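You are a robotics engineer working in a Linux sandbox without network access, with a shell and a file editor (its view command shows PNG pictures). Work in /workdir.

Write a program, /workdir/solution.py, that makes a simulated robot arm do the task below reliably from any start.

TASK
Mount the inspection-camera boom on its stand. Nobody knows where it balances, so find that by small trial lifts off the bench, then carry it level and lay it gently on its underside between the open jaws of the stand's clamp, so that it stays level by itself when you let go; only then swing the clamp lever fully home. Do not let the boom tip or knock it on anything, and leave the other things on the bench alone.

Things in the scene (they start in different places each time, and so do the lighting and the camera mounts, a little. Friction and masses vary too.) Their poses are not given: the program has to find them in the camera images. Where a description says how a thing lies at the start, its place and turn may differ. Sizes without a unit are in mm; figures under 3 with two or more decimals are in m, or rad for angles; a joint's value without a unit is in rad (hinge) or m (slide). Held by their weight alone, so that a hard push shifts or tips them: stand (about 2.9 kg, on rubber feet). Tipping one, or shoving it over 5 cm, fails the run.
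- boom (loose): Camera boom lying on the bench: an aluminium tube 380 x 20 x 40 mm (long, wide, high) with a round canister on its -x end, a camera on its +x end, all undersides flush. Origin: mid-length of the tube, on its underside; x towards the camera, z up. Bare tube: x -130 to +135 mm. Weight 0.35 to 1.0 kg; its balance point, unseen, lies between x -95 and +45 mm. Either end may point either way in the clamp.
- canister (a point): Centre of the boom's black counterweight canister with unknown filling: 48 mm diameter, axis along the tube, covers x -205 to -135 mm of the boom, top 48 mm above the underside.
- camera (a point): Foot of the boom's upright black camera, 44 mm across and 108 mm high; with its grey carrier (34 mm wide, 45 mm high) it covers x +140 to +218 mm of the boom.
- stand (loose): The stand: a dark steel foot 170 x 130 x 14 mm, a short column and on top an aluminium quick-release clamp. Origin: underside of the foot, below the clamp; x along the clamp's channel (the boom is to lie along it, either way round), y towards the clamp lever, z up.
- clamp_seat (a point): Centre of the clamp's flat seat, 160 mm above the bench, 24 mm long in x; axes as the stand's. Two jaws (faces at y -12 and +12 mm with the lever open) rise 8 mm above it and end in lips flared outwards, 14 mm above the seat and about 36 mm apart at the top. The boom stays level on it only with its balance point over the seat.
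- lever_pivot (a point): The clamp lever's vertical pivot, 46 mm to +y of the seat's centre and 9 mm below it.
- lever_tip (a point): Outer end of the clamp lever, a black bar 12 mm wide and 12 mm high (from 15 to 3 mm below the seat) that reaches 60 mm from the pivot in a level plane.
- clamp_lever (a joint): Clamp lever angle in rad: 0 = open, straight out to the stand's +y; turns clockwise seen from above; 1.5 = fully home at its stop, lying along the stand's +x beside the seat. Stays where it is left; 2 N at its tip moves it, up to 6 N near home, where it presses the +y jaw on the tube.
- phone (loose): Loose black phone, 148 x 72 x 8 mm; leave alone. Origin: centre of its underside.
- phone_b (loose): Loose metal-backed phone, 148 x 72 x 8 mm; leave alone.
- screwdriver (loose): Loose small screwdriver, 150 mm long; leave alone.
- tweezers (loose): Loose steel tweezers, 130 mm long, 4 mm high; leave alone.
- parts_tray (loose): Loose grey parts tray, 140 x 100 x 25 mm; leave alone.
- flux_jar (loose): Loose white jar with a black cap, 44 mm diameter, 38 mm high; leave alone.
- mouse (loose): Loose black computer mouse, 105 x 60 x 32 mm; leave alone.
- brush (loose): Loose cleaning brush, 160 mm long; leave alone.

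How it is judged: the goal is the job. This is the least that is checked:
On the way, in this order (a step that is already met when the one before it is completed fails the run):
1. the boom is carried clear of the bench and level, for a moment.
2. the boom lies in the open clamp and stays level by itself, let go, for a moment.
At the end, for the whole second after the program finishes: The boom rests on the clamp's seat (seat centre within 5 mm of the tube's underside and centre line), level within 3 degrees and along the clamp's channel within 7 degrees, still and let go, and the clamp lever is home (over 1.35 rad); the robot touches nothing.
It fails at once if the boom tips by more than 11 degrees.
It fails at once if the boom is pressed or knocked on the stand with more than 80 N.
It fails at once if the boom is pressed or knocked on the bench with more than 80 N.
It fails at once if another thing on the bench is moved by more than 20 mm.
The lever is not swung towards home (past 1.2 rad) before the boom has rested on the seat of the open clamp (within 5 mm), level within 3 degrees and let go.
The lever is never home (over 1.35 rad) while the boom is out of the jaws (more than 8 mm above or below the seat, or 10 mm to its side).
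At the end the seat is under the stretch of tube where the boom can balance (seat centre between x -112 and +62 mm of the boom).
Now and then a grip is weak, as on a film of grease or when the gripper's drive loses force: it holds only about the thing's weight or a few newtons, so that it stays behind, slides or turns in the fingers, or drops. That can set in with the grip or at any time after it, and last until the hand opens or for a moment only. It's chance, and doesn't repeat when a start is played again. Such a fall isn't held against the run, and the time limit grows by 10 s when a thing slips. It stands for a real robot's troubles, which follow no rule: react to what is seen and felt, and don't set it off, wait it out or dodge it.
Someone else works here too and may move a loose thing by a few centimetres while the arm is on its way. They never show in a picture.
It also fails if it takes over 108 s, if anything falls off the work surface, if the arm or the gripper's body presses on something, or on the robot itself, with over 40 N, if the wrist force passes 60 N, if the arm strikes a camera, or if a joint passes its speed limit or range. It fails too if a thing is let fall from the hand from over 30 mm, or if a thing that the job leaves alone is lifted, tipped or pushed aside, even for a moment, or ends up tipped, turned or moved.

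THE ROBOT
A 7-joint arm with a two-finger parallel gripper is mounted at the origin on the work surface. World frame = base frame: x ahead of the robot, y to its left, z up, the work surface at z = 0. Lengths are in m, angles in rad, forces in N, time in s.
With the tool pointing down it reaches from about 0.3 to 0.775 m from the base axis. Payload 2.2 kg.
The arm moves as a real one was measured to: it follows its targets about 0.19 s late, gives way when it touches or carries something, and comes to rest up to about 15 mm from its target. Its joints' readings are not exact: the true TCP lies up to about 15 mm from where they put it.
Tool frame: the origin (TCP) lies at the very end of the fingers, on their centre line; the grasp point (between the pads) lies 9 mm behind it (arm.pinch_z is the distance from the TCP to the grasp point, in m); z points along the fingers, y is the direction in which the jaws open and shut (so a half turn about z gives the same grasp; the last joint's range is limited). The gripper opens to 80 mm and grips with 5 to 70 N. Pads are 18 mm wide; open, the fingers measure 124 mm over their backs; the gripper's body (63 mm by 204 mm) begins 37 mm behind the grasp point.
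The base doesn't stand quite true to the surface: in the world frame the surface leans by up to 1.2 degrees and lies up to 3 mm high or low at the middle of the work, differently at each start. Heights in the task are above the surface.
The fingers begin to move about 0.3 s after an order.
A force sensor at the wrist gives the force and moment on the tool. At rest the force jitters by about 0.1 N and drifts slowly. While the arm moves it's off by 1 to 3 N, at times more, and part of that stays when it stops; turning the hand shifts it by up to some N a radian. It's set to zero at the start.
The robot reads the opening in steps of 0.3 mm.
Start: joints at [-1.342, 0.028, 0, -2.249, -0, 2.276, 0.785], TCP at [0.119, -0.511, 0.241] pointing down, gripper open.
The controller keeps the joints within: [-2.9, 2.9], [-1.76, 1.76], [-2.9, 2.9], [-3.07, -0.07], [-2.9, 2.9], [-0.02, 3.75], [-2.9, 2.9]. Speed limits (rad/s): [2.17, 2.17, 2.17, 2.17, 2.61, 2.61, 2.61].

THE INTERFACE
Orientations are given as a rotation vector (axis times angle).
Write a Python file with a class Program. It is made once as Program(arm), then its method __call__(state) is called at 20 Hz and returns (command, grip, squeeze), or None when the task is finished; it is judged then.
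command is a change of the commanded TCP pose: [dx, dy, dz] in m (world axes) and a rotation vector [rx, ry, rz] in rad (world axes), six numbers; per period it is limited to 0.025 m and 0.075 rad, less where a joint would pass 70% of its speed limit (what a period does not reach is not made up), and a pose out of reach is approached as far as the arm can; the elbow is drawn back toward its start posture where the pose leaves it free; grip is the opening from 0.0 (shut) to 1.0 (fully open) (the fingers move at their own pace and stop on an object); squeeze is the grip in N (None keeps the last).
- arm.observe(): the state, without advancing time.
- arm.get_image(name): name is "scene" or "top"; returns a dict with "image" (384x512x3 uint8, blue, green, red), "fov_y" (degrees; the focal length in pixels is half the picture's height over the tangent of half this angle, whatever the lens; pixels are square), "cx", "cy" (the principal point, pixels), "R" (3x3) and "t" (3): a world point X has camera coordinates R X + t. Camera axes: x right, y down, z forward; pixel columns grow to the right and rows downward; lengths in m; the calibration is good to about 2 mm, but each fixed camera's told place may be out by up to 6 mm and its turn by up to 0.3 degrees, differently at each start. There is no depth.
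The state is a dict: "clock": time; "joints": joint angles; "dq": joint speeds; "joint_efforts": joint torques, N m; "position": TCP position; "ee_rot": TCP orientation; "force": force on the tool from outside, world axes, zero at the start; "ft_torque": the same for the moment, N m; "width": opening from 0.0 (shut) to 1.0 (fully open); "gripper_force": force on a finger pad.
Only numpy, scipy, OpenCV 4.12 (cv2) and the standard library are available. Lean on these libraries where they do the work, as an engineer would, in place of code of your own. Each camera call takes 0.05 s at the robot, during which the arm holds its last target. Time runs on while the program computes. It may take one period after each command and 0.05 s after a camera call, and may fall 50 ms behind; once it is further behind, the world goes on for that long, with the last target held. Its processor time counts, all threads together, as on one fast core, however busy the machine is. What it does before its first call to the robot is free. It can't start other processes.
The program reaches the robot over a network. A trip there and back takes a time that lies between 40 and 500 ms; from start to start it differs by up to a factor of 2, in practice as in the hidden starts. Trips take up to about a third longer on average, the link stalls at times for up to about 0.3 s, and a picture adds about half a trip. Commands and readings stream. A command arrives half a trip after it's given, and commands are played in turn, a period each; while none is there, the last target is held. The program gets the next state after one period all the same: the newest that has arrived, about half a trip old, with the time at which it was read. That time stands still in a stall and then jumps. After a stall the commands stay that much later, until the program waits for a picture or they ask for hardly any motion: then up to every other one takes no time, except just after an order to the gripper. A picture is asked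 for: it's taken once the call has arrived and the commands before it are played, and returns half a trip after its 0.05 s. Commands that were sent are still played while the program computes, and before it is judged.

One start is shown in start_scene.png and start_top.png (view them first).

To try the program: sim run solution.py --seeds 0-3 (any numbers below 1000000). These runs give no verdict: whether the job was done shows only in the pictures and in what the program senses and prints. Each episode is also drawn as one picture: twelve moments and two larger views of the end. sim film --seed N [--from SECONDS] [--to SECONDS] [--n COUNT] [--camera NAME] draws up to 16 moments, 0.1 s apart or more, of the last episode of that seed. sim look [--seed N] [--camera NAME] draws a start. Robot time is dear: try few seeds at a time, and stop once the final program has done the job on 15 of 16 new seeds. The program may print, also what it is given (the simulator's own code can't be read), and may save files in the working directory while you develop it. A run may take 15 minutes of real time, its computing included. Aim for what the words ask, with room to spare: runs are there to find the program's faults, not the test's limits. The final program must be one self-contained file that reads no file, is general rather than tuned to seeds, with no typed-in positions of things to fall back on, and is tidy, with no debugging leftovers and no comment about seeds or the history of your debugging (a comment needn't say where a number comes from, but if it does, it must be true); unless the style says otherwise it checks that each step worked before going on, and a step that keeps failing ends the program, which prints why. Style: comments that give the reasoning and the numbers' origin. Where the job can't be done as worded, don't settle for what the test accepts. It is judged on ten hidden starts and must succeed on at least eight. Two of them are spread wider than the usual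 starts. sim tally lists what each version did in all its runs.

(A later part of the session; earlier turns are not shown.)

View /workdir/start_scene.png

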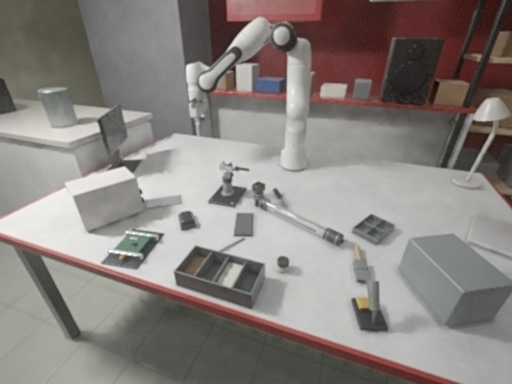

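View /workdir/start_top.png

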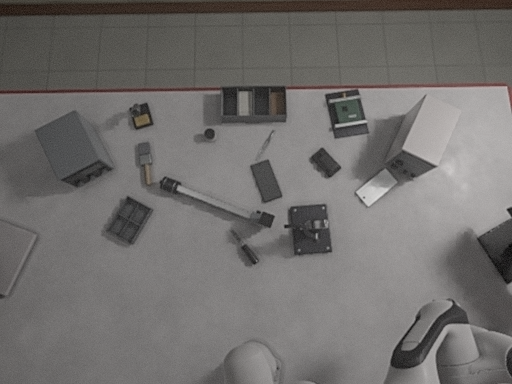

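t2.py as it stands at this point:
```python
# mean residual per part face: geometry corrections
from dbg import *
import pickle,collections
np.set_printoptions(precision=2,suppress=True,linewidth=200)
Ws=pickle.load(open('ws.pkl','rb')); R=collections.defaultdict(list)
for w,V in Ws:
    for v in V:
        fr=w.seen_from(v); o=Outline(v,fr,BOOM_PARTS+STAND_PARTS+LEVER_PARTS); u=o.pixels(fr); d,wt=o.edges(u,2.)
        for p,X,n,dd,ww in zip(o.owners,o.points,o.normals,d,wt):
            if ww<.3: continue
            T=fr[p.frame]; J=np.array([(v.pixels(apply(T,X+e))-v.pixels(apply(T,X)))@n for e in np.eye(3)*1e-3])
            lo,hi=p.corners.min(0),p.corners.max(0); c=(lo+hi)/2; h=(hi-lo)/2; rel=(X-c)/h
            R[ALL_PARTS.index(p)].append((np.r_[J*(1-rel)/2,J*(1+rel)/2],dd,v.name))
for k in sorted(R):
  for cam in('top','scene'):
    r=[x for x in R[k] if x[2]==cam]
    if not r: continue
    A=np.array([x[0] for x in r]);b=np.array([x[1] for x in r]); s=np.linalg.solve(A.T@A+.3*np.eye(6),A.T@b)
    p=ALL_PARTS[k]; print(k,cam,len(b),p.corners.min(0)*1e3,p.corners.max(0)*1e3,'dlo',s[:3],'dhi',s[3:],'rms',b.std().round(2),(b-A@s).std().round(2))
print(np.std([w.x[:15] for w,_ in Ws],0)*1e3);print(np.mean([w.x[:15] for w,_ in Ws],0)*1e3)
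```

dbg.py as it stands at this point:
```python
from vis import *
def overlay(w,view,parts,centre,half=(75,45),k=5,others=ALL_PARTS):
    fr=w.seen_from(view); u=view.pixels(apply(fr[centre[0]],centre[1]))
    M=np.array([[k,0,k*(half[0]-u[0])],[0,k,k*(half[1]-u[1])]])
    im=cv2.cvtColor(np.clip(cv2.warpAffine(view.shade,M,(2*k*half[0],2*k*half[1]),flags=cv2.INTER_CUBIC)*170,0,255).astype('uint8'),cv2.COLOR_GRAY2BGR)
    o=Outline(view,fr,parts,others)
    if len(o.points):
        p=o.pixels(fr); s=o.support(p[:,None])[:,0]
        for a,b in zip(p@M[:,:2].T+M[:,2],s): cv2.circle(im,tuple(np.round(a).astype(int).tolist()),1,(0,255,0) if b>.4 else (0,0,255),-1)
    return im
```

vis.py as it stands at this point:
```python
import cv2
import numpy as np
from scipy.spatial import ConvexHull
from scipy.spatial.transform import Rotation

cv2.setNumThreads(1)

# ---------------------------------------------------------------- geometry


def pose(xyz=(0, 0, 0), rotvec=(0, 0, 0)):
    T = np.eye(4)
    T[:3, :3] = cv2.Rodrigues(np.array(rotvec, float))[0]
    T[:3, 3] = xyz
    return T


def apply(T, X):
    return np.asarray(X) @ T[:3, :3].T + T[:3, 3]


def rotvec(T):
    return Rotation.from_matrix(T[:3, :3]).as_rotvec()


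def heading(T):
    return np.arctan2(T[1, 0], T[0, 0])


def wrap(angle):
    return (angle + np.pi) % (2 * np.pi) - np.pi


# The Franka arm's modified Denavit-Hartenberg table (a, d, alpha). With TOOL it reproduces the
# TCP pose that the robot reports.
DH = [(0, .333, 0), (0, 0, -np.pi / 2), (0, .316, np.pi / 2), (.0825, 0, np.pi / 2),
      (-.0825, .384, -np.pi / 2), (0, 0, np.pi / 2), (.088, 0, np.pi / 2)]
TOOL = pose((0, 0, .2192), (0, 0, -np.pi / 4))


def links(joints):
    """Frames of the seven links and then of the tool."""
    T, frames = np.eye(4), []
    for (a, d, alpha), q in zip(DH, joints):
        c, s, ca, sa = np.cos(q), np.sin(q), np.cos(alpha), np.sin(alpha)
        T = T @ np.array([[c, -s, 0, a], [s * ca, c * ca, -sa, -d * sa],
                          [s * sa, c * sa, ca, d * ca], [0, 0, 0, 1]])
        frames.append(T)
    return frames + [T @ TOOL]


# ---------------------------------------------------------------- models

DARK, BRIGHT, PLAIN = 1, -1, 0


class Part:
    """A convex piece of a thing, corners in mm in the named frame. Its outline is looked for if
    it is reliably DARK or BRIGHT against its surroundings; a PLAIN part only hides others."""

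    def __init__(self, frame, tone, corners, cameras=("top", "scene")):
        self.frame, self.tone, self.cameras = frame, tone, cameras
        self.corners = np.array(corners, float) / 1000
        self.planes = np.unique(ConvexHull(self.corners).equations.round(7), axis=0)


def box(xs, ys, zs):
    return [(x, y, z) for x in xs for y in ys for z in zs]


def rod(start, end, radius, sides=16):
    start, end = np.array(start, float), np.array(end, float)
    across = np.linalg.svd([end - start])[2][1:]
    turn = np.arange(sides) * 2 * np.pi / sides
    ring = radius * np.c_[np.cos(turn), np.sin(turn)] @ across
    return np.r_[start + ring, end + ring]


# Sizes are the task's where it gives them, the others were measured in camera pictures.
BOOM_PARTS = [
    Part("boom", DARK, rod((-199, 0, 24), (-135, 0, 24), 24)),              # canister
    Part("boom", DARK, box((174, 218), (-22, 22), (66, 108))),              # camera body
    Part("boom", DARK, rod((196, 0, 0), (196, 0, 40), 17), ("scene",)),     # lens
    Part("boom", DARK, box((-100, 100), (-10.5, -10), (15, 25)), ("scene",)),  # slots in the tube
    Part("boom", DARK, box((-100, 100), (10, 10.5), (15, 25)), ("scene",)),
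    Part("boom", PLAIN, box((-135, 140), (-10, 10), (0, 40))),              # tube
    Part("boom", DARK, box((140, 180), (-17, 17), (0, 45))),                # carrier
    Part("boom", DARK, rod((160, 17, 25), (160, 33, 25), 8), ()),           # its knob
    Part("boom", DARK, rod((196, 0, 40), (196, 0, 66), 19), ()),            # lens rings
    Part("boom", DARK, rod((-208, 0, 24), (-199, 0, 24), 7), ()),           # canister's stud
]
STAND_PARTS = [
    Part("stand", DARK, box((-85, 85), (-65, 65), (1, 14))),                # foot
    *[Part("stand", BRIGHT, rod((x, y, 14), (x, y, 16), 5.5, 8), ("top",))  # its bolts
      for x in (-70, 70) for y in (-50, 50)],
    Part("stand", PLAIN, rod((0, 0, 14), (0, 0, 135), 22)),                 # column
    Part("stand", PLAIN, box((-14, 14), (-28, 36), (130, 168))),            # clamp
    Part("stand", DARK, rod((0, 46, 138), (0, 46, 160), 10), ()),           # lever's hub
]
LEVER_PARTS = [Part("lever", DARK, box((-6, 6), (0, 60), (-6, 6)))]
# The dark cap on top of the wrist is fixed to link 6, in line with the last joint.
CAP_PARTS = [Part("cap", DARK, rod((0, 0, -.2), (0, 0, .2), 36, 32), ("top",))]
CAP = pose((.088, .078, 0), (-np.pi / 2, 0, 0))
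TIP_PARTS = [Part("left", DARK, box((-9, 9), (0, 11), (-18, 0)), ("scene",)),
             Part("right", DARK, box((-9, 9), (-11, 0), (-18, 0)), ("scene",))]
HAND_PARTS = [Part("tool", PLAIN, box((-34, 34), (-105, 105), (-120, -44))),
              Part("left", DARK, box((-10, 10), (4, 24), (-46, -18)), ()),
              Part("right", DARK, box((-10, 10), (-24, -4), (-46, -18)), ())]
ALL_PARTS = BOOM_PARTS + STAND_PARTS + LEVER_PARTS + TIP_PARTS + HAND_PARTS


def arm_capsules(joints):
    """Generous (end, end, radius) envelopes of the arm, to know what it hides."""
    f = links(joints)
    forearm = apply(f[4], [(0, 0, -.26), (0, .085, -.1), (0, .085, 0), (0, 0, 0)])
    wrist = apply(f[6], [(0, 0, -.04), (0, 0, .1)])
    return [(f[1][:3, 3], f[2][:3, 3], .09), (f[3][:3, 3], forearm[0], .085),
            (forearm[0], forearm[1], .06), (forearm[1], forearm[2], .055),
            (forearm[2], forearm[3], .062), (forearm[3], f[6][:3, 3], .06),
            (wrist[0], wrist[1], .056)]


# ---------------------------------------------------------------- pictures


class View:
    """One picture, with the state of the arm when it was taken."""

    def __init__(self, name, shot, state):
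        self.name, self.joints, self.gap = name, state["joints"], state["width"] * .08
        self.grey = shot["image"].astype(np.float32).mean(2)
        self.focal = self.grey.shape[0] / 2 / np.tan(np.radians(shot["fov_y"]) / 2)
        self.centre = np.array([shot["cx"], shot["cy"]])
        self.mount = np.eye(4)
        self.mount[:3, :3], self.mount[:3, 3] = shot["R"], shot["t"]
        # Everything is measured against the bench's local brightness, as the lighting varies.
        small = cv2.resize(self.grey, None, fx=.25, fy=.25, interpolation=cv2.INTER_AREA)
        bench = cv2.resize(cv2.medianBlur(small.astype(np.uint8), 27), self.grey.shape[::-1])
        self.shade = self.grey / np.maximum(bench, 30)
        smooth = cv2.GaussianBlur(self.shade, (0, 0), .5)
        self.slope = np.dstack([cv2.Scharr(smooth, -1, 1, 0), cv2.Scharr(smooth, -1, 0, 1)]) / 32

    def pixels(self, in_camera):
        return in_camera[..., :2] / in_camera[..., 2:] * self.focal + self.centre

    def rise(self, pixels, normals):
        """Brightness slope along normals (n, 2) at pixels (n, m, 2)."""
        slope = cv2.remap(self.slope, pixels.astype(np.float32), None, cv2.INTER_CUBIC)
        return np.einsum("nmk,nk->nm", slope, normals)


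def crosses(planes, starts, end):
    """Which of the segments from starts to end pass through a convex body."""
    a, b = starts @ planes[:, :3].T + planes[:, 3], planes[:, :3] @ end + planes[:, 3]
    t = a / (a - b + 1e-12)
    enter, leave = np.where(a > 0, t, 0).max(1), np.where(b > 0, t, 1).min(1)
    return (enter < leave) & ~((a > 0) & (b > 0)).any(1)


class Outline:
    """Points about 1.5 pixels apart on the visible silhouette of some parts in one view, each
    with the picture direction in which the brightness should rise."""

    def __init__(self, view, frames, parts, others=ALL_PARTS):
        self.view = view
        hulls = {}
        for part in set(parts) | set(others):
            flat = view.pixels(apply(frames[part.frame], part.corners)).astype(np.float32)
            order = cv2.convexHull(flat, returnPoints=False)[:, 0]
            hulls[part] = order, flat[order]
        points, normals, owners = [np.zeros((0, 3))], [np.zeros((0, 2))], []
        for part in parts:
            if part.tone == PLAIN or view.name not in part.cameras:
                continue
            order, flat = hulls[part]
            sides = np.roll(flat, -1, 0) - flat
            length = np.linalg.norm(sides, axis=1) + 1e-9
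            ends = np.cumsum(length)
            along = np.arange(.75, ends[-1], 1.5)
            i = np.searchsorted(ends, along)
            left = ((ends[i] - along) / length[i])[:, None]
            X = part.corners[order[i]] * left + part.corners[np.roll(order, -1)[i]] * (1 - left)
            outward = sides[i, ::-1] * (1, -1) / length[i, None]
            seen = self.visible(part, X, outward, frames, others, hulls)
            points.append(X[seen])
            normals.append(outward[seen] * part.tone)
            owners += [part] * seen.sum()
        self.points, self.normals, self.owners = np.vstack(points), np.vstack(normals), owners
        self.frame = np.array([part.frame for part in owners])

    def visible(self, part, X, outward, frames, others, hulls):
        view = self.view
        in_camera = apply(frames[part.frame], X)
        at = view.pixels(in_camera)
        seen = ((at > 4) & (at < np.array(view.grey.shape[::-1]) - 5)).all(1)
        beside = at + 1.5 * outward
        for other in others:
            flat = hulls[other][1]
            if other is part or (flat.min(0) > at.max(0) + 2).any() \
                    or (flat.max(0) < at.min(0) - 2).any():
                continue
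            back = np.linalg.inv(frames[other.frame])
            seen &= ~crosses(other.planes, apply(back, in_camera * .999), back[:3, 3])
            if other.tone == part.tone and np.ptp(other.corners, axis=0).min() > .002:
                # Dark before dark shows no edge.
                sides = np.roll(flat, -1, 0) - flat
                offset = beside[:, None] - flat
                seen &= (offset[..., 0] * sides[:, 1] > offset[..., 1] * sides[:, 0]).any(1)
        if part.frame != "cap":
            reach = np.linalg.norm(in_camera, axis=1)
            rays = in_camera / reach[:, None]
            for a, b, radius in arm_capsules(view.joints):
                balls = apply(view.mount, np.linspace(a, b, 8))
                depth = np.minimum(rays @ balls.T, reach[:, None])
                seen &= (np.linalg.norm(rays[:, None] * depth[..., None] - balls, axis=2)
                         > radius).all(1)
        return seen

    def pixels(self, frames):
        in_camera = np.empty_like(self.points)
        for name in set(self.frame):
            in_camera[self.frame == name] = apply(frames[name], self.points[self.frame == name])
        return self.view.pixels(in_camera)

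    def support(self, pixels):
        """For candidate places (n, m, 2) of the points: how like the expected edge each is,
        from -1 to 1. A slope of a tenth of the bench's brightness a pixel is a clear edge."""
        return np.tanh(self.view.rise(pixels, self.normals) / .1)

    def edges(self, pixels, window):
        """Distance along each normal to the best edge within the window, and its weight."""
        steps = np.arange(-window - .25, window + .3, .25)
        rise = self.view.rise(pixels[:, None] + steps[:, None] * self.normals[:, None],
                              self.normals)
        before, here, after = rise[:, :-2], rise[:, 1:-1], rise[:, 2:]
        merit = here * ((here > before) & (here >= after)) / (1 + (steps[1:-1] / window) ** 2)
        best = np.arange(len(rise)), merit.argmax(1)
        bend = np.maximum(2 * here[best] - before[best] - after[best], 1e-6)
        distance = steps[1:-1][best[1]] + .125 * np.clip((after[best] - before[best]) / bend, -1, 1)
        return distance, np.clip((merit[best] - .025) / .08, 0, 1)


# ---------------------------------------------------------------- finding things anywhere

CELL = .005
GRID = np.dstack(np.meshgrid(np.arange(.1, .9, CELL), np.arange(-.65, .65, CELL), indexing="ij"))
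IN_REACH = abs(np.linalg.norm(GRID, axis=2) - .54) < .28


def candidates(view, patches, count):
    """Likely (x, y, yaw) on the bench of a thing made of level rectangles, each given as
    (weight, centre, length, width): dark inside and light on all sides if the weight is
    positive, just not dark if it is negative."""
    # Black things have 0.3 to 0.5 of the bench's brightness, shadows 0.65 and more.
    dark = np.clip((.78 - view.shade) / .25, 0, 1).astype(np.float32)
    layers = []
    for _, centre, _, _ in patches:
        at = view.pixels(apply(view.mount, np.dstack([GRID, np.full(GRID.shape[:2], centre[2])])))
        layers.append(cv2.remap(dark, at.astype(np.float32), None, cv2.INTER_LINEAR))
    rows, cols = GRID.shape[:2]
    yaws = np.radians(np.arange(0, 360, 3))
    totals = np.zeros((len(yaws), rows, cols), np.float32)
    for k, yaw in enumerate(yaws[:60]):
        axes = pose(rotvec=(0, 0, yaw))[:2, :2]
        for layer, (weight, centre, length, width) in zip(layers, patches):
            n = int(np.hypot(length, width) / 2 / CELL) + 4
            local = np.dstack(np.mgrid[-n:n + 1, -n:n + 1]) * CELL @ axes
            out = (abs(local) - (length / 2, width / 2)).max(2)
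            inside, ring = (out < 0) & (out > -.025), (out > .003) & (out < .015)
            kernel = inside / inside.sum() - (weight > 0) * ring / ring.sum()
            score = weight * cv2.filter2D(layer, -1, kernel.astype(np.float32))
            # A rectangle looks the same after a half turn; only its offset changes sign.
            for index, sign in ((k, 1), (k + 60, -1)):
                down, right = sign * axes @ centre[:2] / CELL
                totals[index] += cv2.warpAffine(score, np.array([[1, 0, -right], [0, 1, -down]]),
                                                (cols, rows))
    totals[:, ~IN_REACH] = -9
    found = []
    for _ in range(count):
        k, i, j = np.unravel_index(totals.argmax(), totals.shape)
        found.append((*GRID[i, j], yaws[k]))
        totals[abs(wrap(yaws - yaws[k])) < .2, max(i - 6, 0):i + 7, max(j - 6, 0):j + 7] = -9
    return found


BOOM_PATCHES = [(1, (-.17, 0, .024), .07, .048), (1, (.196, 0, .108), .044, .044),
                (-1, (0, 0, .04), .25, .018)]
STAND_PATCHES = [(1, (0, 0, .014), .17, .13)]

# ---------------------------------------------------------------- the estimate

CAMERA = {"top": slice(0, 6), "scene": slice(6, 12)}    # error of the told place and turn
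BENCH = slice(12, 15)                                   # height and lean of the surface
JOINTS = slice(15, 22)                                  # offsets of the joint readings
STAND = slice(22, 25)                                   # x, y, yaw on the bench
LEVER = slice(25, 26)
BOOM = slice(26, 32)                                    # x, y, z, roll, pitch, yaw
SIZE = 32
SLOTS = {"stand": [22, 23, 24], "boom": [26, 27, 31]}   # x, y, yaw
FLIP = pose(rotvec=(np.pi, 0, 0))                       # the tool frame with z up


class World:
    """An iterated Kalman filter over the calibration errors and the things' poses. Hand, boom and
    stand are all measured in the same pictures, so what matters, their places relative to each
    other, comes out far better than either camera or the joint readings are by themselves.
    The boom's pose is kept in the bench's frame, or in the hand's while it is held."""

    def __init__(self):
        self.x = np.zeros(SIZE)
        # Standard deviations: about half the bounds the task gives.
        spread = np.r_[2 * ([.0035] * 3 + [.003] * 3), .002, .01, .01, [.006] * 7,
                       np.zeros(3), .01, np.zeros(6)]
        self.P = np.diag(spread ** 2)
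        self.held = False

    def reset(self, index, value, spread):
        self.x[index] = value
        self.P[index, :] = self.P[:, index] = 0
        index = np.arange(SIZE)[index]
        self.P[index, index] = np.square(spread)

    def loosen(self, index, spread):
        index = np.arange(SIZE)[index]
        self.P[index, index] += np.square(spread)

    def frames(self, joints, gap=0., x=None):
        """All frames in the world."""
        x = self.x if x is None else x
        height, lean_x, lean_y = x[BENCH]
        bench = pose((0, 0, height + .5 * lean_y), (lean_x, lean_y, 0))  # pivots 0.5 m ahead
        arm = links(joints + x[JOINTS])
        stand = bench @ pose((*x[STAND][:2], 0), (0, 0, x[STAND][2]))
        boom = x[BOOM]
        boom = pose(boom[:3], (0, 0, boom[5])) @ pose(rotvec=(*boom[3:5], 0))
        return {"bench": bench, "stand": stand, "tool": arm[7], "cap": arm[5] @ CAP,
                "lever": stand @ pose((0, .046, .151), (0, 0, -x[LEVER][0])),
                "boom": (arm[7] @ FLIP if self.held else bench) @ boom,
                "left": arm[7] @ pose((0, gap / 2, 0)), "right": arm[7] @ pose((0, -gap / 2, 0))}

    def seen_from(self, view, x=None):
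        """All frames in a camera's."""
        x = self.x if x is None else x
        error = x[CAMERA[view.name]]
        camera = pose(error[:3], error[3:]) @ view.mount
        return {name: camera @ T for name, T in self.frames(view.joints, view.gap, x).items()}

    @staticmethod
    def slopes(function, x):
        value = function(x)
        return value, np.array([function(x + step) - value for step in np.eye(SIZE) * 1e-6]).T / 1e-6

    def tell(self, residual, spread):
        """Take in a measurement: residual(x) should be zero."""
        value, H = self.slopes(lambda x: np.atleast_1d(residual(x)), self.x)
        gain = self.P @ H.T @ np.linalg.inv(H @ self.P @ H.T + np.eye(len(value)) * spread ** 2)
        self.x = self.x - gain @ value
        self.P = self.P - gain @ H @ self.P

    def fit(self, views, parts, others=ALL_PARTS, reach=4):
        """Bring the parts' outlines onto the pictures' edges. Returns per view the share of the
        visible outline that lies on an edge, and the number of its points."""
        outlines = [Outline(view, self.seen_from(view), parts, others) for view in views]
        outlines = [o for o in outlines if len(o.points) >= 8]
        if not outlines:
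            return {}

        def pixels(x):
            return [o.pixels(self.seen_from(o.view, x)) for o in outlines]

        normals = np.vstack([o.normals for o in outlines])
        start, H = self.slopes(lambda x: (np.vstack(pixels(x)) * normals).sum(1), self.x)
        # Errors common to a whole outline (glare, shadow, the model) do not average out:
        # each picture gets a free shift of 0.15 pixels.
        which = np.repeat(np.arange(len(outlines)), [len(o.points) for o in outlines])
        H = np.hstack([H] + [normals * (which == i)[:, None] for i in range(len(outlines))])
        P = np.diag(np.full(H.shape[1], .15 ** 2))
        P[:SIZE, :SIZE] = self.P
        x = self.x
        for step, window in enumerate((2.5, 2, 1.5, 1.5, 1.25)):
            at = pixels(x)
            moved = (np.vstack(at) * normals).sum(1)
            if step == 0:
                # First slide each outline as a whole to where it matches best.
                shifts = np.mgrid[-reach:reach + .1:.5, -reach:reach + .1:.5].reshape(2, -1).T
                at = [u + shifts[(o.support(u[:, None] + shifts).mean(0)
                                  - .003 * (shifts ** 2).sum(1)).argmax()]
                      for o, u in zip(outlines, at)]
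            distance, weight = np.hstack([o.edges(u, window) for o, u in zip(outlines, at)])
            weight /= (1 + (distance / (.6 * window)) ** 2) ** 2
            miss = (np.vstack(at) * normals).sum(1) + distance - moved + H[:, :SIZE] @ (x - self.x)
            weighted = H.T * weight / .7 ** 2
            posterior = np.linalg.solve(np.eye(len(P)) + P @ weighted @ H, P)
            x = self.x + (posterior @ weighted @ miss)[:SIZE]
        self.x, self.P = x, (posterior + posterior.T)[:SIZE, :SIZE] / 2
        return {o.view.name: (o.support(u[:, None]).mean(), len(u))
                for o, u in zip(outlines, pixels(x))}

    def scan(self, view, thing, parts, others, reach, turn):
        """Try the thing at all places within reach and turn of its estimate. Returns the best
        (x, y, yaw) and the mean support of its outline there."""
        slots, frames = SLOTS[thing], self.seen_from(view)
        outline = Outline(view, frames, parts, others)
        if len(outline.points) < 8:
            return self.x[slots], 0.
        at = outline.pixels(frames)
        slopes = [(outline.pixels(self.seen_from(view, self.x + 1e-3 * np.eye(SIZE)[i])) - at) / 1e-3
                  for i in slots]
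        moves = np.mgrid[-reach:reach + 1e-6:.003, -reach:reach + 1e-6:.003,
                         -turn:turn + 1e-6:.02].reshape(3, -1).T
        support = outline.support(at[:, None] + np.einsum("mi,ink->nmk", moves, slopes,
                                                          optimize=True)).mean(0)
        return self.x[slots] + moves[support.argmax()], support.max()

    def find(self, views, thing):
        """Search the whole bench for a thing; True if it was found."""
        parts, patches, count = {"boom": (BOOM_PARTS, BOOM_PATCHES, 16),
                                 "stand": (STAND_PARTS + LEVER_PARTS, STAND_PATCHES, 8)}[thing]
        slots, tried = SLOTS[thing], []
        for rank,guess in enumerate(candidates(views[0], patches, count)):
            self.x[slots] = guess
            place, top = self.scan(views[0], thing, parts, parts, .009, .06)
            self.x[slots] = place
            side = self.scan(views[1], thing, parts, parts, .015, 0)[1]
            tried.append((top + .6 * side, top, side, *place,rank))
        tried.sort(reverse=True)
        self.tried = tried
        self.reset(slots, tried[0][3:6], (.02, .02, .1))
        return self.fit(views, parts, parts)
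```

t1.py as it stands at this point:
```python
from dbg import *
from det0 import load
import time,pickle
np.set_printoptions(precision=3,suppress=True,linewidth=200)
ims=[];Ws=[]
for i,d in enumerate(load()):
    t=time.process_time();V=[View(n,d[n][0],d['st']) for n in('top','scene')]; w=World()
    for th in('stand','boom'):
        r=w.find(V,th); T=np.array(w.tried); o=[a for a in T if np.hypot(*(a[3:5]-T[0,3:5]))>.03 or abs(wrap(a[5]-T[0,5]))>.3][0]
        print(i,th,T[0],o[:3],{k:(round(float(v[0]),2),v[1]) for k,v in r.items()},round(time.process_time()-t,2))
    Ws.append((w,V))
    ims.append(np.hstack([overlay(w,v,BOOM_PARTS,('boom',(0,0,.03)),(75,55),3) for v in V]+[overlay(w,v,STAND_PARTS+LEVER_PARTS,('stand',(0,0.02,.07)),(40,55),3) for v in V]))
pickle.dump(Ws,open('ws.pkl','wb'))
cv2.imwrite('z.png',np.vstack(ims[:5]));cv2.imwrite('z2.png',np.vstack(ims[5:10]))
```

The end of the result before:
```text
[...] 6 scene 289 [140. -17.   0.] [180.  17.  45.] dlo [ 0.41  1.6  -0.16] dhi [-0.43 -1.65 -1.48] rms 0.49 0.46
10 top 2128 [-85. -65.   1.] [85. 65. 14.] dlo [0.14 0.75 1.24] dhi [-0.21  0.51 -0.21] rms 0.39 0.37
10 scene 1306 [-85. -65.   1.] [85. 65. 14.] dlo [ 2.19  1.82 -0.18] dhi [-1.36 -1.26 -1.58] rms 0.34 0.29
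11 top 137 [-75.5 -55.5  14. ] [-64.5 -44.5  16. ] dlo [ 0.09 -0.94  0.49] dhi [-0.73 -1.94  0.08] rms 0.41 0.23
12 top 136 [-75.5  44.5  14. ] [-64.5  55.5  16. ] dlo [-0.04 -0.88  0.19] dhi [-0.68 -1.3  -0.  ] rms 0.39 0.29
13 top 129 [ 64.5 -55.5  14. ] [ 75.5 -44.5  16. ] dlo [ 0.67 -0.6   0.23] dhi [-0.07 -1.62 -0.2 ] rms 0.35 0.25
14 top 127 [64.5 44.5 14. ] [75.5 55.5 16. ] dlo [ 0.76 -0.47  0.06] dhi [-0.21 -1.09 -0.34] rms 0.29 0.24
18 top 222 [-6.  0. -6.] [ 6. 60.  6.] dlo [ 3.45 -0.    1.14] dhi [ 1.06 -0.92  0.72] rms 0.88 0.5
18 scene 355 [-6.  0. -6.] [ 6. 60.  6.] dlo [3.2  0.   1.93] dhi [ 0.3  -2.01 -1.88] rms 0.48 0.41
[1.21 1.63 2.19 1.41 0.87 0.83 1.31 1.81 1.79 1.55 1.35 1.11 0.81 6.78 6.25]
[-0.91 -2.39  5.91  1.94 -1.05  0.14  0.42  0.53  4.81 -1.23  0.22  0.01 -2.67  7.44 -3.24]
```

```bash
cd /workdir; python3 - <<'E'
s=open('vis.py').read()
s=s.replace("smooth = cv2.GaussianBlur(self.shade, (0, 0), .5)","smooth = cv2.GaussianBlur(np.minimum(self.shade, 1.25) ** GAM / GAM**.5, (0, 0), .5)")
s=s.replace("cv2.setNumThreads(1)","cv2.setNumThreads(1)\nimport os;GAM=float(os.environ.get('GAM',2.2))")
s=s.replace('''        self.reset(slots, tried[0][3:6], (.02, .02, .1))
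''','''        self.reset(slots, tried[0][3:6], (.02, .02, .1))
        if thing == "stand":
            # The foot is symmetric: the lever tells which way round it stands.
            self.fit(views, STAND_PARTS, parts)
            scores = []
            for _ in range(2):
                self.x[slots[2]] += np.pi
                scores.append(sum(self.match(view, LEVER_PARTS, parts) for view in views))
            self.x[slots[2]] = wrap(self.x[slots[2]] + np.pi * (scores[0] > scores[1]))
            self.scores=scores
''')
s=s.replace('''    def find(self''','''    def match(self, view, parts, others=ALL_PARTS):
        """How well the parts' outline matches the picture, give or take two pixels."""
        frames = self.seen_from(view)
        outline = Outline(view, frames, parts, others)
        if len(outline.points) < 6:
            return 0.
        shifts = np.mgrid[-2:2.1:.5, -2:2.1:.5].reshape(2, -1).T
        return outline.support(outline.pixels(frames)[:, None] + shifts).mean(0).max()

    def find(self''')
open('vis.py','w').write(s)
E
sed -i 's/round(time.process_time()-t,2))/round(time.process_time()-t,2),np.array(w.scores))/' t1.py
export OMP_NUM_THREADS=1 OPENBLAS_NUM_THREADS=1; python3 t1.py | grep stand; python3 t2.py
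```

```text
0 stand [1.218 0.871 0.577 0.475 0.325 3.286 1.   ] [1.102 0.826 0.46 ] {'top': (0.74, 165), 'scene': (0.94, 96)} 0.29 [1.635 0.508]
1 stand [1.376 0.85  0.876 0.59  0.202 6.001 1.   ] [1.218 0.8   0.698] {'top': (0.79, 156), 'scene': (0.91, 100)} 0.29 [0.28  1.947]
2 stand [ 1.447  0.899  0.912  0.495 -0.251  6.074  1.   ] [1.156 0.708 0.745] {'top': (0.9, 153), 'scene': (0.93, 81)} 0.28 [0.159 1.928]
3 stand [ 1.369  0.951  0.696  0.41  -0.125 -0.06   0.   ] [1.109 0.815 0.49 ] {'top': (0.97, 160), 'scene': (0.7, 79)} 0.28 [0.104 1.958]
4 stand [1.422 0.871 0.919 0.42  0.172 6.021 1.   ] [1.216 0.807 0.681] {'top': (0.89, 164), 'scene': (0.93, 90)} 0.28 [0.56  1.981]
5 stand [ 1.227  0.685  0.903  0.448 -0.213  0.177  0.   ] [1.105 0.681 0.707] {'top': (0.71, 156), 'scene': (0.91, 78)} 0.28 [0.275 1.067]
6 stand [ 1.297  0.825  0.787  0.563 -0.291  6.001  1.   ] [1.186 0.763 0.705] {'top': (0.86, 148), 'scene': (0.81, 86)} 0.29 [0.262 1.319]
7 stand [ 1.383  0.829  0.923  0.528 -0.268  0.242  0.   ] [1.168 0.744 0.706] {'top': (0.83, 139), 'scene': (0.93, 81)} 0.31 [0.089 1.49 ]
8 stand [ 1.342  0.803  0.9    0.513 -0.326  0.282  0.   ] [1.144 0.73  0.69 ] {'top': (0.82, 138), 'scene': (0.92, 79)} 0.3 [0.036 1.168]
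9 stand [1.397 0.857 0.9   0.588 0.142 6.191 1.   ] [1.12  0.735 0.641] {'top': (0.8, 159), 'scene': (0.92, 99)} 0.3 [0.117 1.962]
10 stand [ 1.44   0.886  0.924  0.615 -0.285  0.242  0.   ] [1.217 0.789 0.712] {'top': (0.89, 131), 'scene': (0.93, 88)} 0.3 [0.707 1.758]
11 stand [1.461 0.921 0.899 0.59  0.187 6.034 1.   ] [1.294 0.865 0.716] {'top': (0.89, 151), 'scene': (0.94, 103)} 0.3 [0.195 1.941]
12 stand [ 1.424  0.898  0.877  0.427 -0.08   6.021  1.   ] [1.199 0.784 0.693] {'top': (0.82, 163), 'scene': (0.88, 80)} 0.28 [0.104 1.887]
13 stand [ 1.28   0.791  0.816  0.468 -0.123  5.969  1.   ] [1.207 0.786 0.702] {'top': (0.78, 160), 'scene': (0.81, 81)} 0.3 [0.414 1.502]
14 stand [1.487 0.948 0.899 0.52  0.247 6.021 1.   ] [1.303 0.897 0.676] {'top': (0.95, 161), 'scene': (0.92, 97)} 0.29 [0.307 1.938]
15 stand [1.395 0.852 0.904 0.606 0.215 6.171 1.   ] [1.337 0.889 0.747] {'top': (0.8, 152), 'scene': (0.93, 106)} 0.3 [0.511 1.772]
16 stand [ 1.444  0.928  0.859  0.52  -0.29   0.262  0.   ] [1.18  0.799 0.636] {'top': (0.91, 140), 'scene': (0.87, 79)} 0.29 [0.03  1.917]
17 stand [ 1.395  0.869  0.878  0.457 -0.283  6.178  1.   ] [1.143 0.722 0.701] {'top': (0.87, 146), 'scene': (0.91, 79)} 0.28 [0.237 1.718]
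18 stand [1.483 0.908 0.958 0.383 0.305 0.072 0.   ] [1.3   0.855 0.742] {'top': (0.92, 166), 'scene': (0.97, 85)} 0.29 [0.241 1.977]
19 stand [ 1.353  0.809  0.906  0.44  -0.213  0.02   0.   ] [1.154 0.715 0.73 ] {'top': (0.77, 156), 'scene': (0.91, 76)} 0.28 [0.083 1.536]
0 top 725 [-199.  -24.    0.] [-135.   24.   48.] dlo [ 3.43  0.21 -0.63] dhi [-0.75 -0.32  1.27] rms 0.53 0.38
0 scene 525 [-199.  -24.    0.] [-135.   24.   48.] dlo [ 2.04  0.64 -1.13] dhi [-0.67 -0.81  0.36] rms 0.44 0.38
1 top 588 [174. -22.  66.] [218.  22. 108.] dlo [3.16 1.13 2.13] dhi [-0.83 -0.82  0.57] rms 0.57 0.51
1 scene 440 [174. -22.  66.] [218.  22. 108.] dlo [1.63 1.5  1.17] dhi [-1.57 -3.05  0.87] rms 0.58 0.52
2 scene 213 [179. -17.   0.] [213.  17.  40.] dlo [-1.41 -1.19  1.08] dhi [-0.23 -0.57 -0.  ] rms 0.47 0.43
3 scene 362 [-100.   -10.5   15. ] [100. -10.  25.] dlo [-0.34  1.77 -0.6 ] dhi [-0.7   0.11  0.94] rms 0.52 0.47
4 scene 208 [-100.   10.   15.] [100.   10.5  25. ] dlo [ 0.64 -2.57  0.03] dhi [-0.23 -0.04 -0.1 ] rms 0.56 0.55
6 top 234 [140. -17.   0.] [180.  17.  45.] dlo [ 0.56 -0.58 -2.7 ] dhi [-0.36  0.94 -0.22] rms 0.59 0.55
6 scene 289 [140. -17.   0.] [180.  17.  45.] dlo [-0.12  0.95 -0.62] dhi [-0.8  -0.84 -0.61] rms 0.47 0.45
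10 top 2063 [-85. -65.   1.] [85. 65. 14.] dlo [-0.3   0.26 -0.28] dhi [0.31 1.   0.01] rms 0.39 0.37
10 scene 1313 [-85. -65.   1.] [85. 65. 14.] dlo [ 1.39  0.89 -0.5 ] dhi [-0.97 -0.55 -0.07] rms 0.29 0.28
11 top 137 [-75.5 -55.5  14. ] [-64.5 -44.5  16. ] dlo [ 0.77 -0.39  0.82] dhi [-0.99 -2.26  0.14] rms 0.38 0.22
12 top 137 [-75.5  44.5  14. ] [-64.5  55.5  16. ] dlo [ 0.83 -0.7   0.51] dhi [-0.86 -2.14  0.17] rms 0.41 0.27
13 top 131 [ 64.5 -55.5  14. ] [ 75.5 -44.5  16. ] dlo [ 0.76 -0.28  0.25] dhi [-0.86 -2.16 -0.39] rms 0.36 0.23
14 top 129 [64.5 44.5 14. ] [75.5 55.5 16. ] dlo [ 0.9  -0.34  0.08] dhi [-0.86 -2.09 -0.6 ] rms 0.35 0.22
18 top 215 [-6.  0. -6.] [ 6. 60.  6.] dlo [2.88 0.   1.81] dhi [ 1.97 -1.19  1.6 ] rms 1.0 0.58
18 scene 380 [-6.  0. -6.] [ 6. 60.  6.] dlo [2.47 0.   1.72] dhi [ 0.81 -2.15 -1.  ] rms 0.44 0.39
[1.22 1.69 2.16 1.61 1.11 0.61 1.34 1.94 1.87 1.89 1.21 1.12 0.75 7.84 8.69]
[-0.61 -2.48  2.12  1.63 -0.72  0.39  0.45  1.06  4.2  -1.78 -0.05 -0.04 -1.51  5.87 -2.66]
```

```bash
cd /workdir; python3 - <<'E'
s=open('vis.py').read()
s=s.replace("np.minimum(self.shade, 1.25) ** GAM / GAM**.5","self.shade").replace("\nimport os;GAM=float(os.environ.get('GAM',2.2))","")
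s=s.replace('''        return self.view.pixels(in_camera)

''','''        return self.view.pixels(in_camera) - BLOOM[self.view.name] * self.normals

''')
s=s.replace('''class View:''','''# Blur lets light eat into dark things, by about this many pixels (measured on the stand's foot).
BLOOM = {"top": .15, "scene": .4}


class View:''')
s=s.replace('rod((-199, 0, 24), (-135','rod((-197, 0, 24), (-135').replace('(-199, 0, 24), 7','(-197, 0, 24), 7').replace('box((174, 218), (-22, 22), (66, 108))','box((176, 218), (-21, 21), (66, 108))')
open('vis.py','w').write(s)
E
export OMP_NUM_THREADS=1 OPENBLAS_NUM_THREADS=1; python3 t1.py >/dev/null; python3 t2.py
cat > t3.py <<'E'
from dbg import *
import pickle
Ws=pickle.load(open('ws.pkl','rb'))
r=[np.hstack([overlay(Ws[i][0],Ws[i][1][k],STAND_PARTS+LEVER_PARTS,('stand',(0,0.02,.08)),(32,34),6) for i in I]) for I in ((0,1,4,12,15),(5,7,8,17,19)) for k in (0,1)]
cv2.imwrite('z.png',np.vstack(r))
E
python3 t3.py
```

View /workdir/z.png

```text
0 top 746 [-197.  -24.    0.] [-135.   24.   48.] dlo [1.98 0.54 0.49] dhi [-1.01 -0.85  1.83] rms 0.36 0.32
0 scene 541 [-197.  -24.    0.] [-135.   24.   48.] dlo [ 0.86 -0.08 -1.82] dhi [ 0.15 -0.32  0.65] rms 0.36 0.33
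1 top 587 [176. -21.  66.] [218.  21. 108.] dlo [1.58 0.71 3.49] dhi [-0.61 -0.5   0.85] rms 0.5 0.46
1 scene 473 [176. -21.  66.] [218.  21. 108.] dlo [0.54 1.14 1.74] dhi [-1.26 -1.55  0.73] rms 0.56 0.52
2 scene 213 [179. -17.   0.] [213.  17.  40.] dlo [-0.6  -1.12  1.07] dhi [ 0.5   0.04 -0.  ] rms 0.38 0.34
3 scene 362 [-100.   -10.5   15. ] [100. -10.  25.] dlo [-0.44  3.97 -2.42] dhi [0.08 0.73 1.47] rms 0.53 0.35
4 scene 193 [-100.   10.   15.] [100.   10.5  25. ] dlo [-0.08 -3.31 -0.57] dhi [0.03 0.44 0.36] rms 0.43 0.42
6 top 237 [140. -17.   0.] [180.  17.  45.] dlo [ 0.36  0.06 -1.75] dhi [-1.15  1.13  0.8 ] rms 0.64 0.6
6 scene 290 [140. -17.   0.] [180.  17.  45.] dlo [-0.33  1.   -1.31] dhi [-0.43 -1.15  0.09] rms 0.4 0.36
10 top 2134 [-85. -65.   1.] [85. 65. 14.] dlo [-0.21  0.16  1.03] dhi [ 0.13  0.63 -0.61] rms 0.35 0.34
10 scene 1321 [-85. -65.   1.] [85. 65. 14.] dlo [ 1.1   0.59 -0.4 ] dhi [-0.62 -0.34  0.05] rms 0.23 0.23
11 top 137 [-75.5 -55.5  14. ] [-64.5 -44.5  16. ] dlo [ 0.57 -0.4   0.82] dhi [-1.21 -2.43  0.06] rms 0.4 0.21
12 top 137 [-75.5  44.5  14. ] [-64.5  55.5  16. ] dlo [ 0.62 -0.65  0.55] dhi [-1.04 -2.05  0.05] rms 0.42 0.28
13 top 130 [ 64.5 -55.5  14. ] [ 75.5 -44.5  16. ] dlo [ 0.99 -0.31  0.34] dhi [-0.75 -2.5  -0.45] rms 0.38 0.21
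14 top 128 [64.5 44.5 14. ] [75.5 55.5 16. ] dlo [ 1.15 -0.36  0.26] dhi [-0.82 -2.05 -0.52] rms 0.36 0.23
18 top 234 [-6.  0. -6.] [ 6. 60.  6.] dlo [ 3.23 -0.    1.42] dhi [ 1.83 -1.31  1.83] rms 1.01 0.56
18 scene 383 [-6.  0. -6.] [ 6. 60.  6.] dlo [ 2.4  -0.    0.77] dhi [ 0.58 -1.73 -0.32] rms 0.42 0.37
[1.22 1.54 2.43 1.59 0.95 0.63 1.32 1.89 1.92 1.87 1.29 1.11 1.03 7.62 8.48]
[-0.6  -1.84  3.65  0.99 -0.7   0.31  0.35  0.42  3.44 -1.15 -0.01 -0.06 -1.73  5.99  0.43]
```

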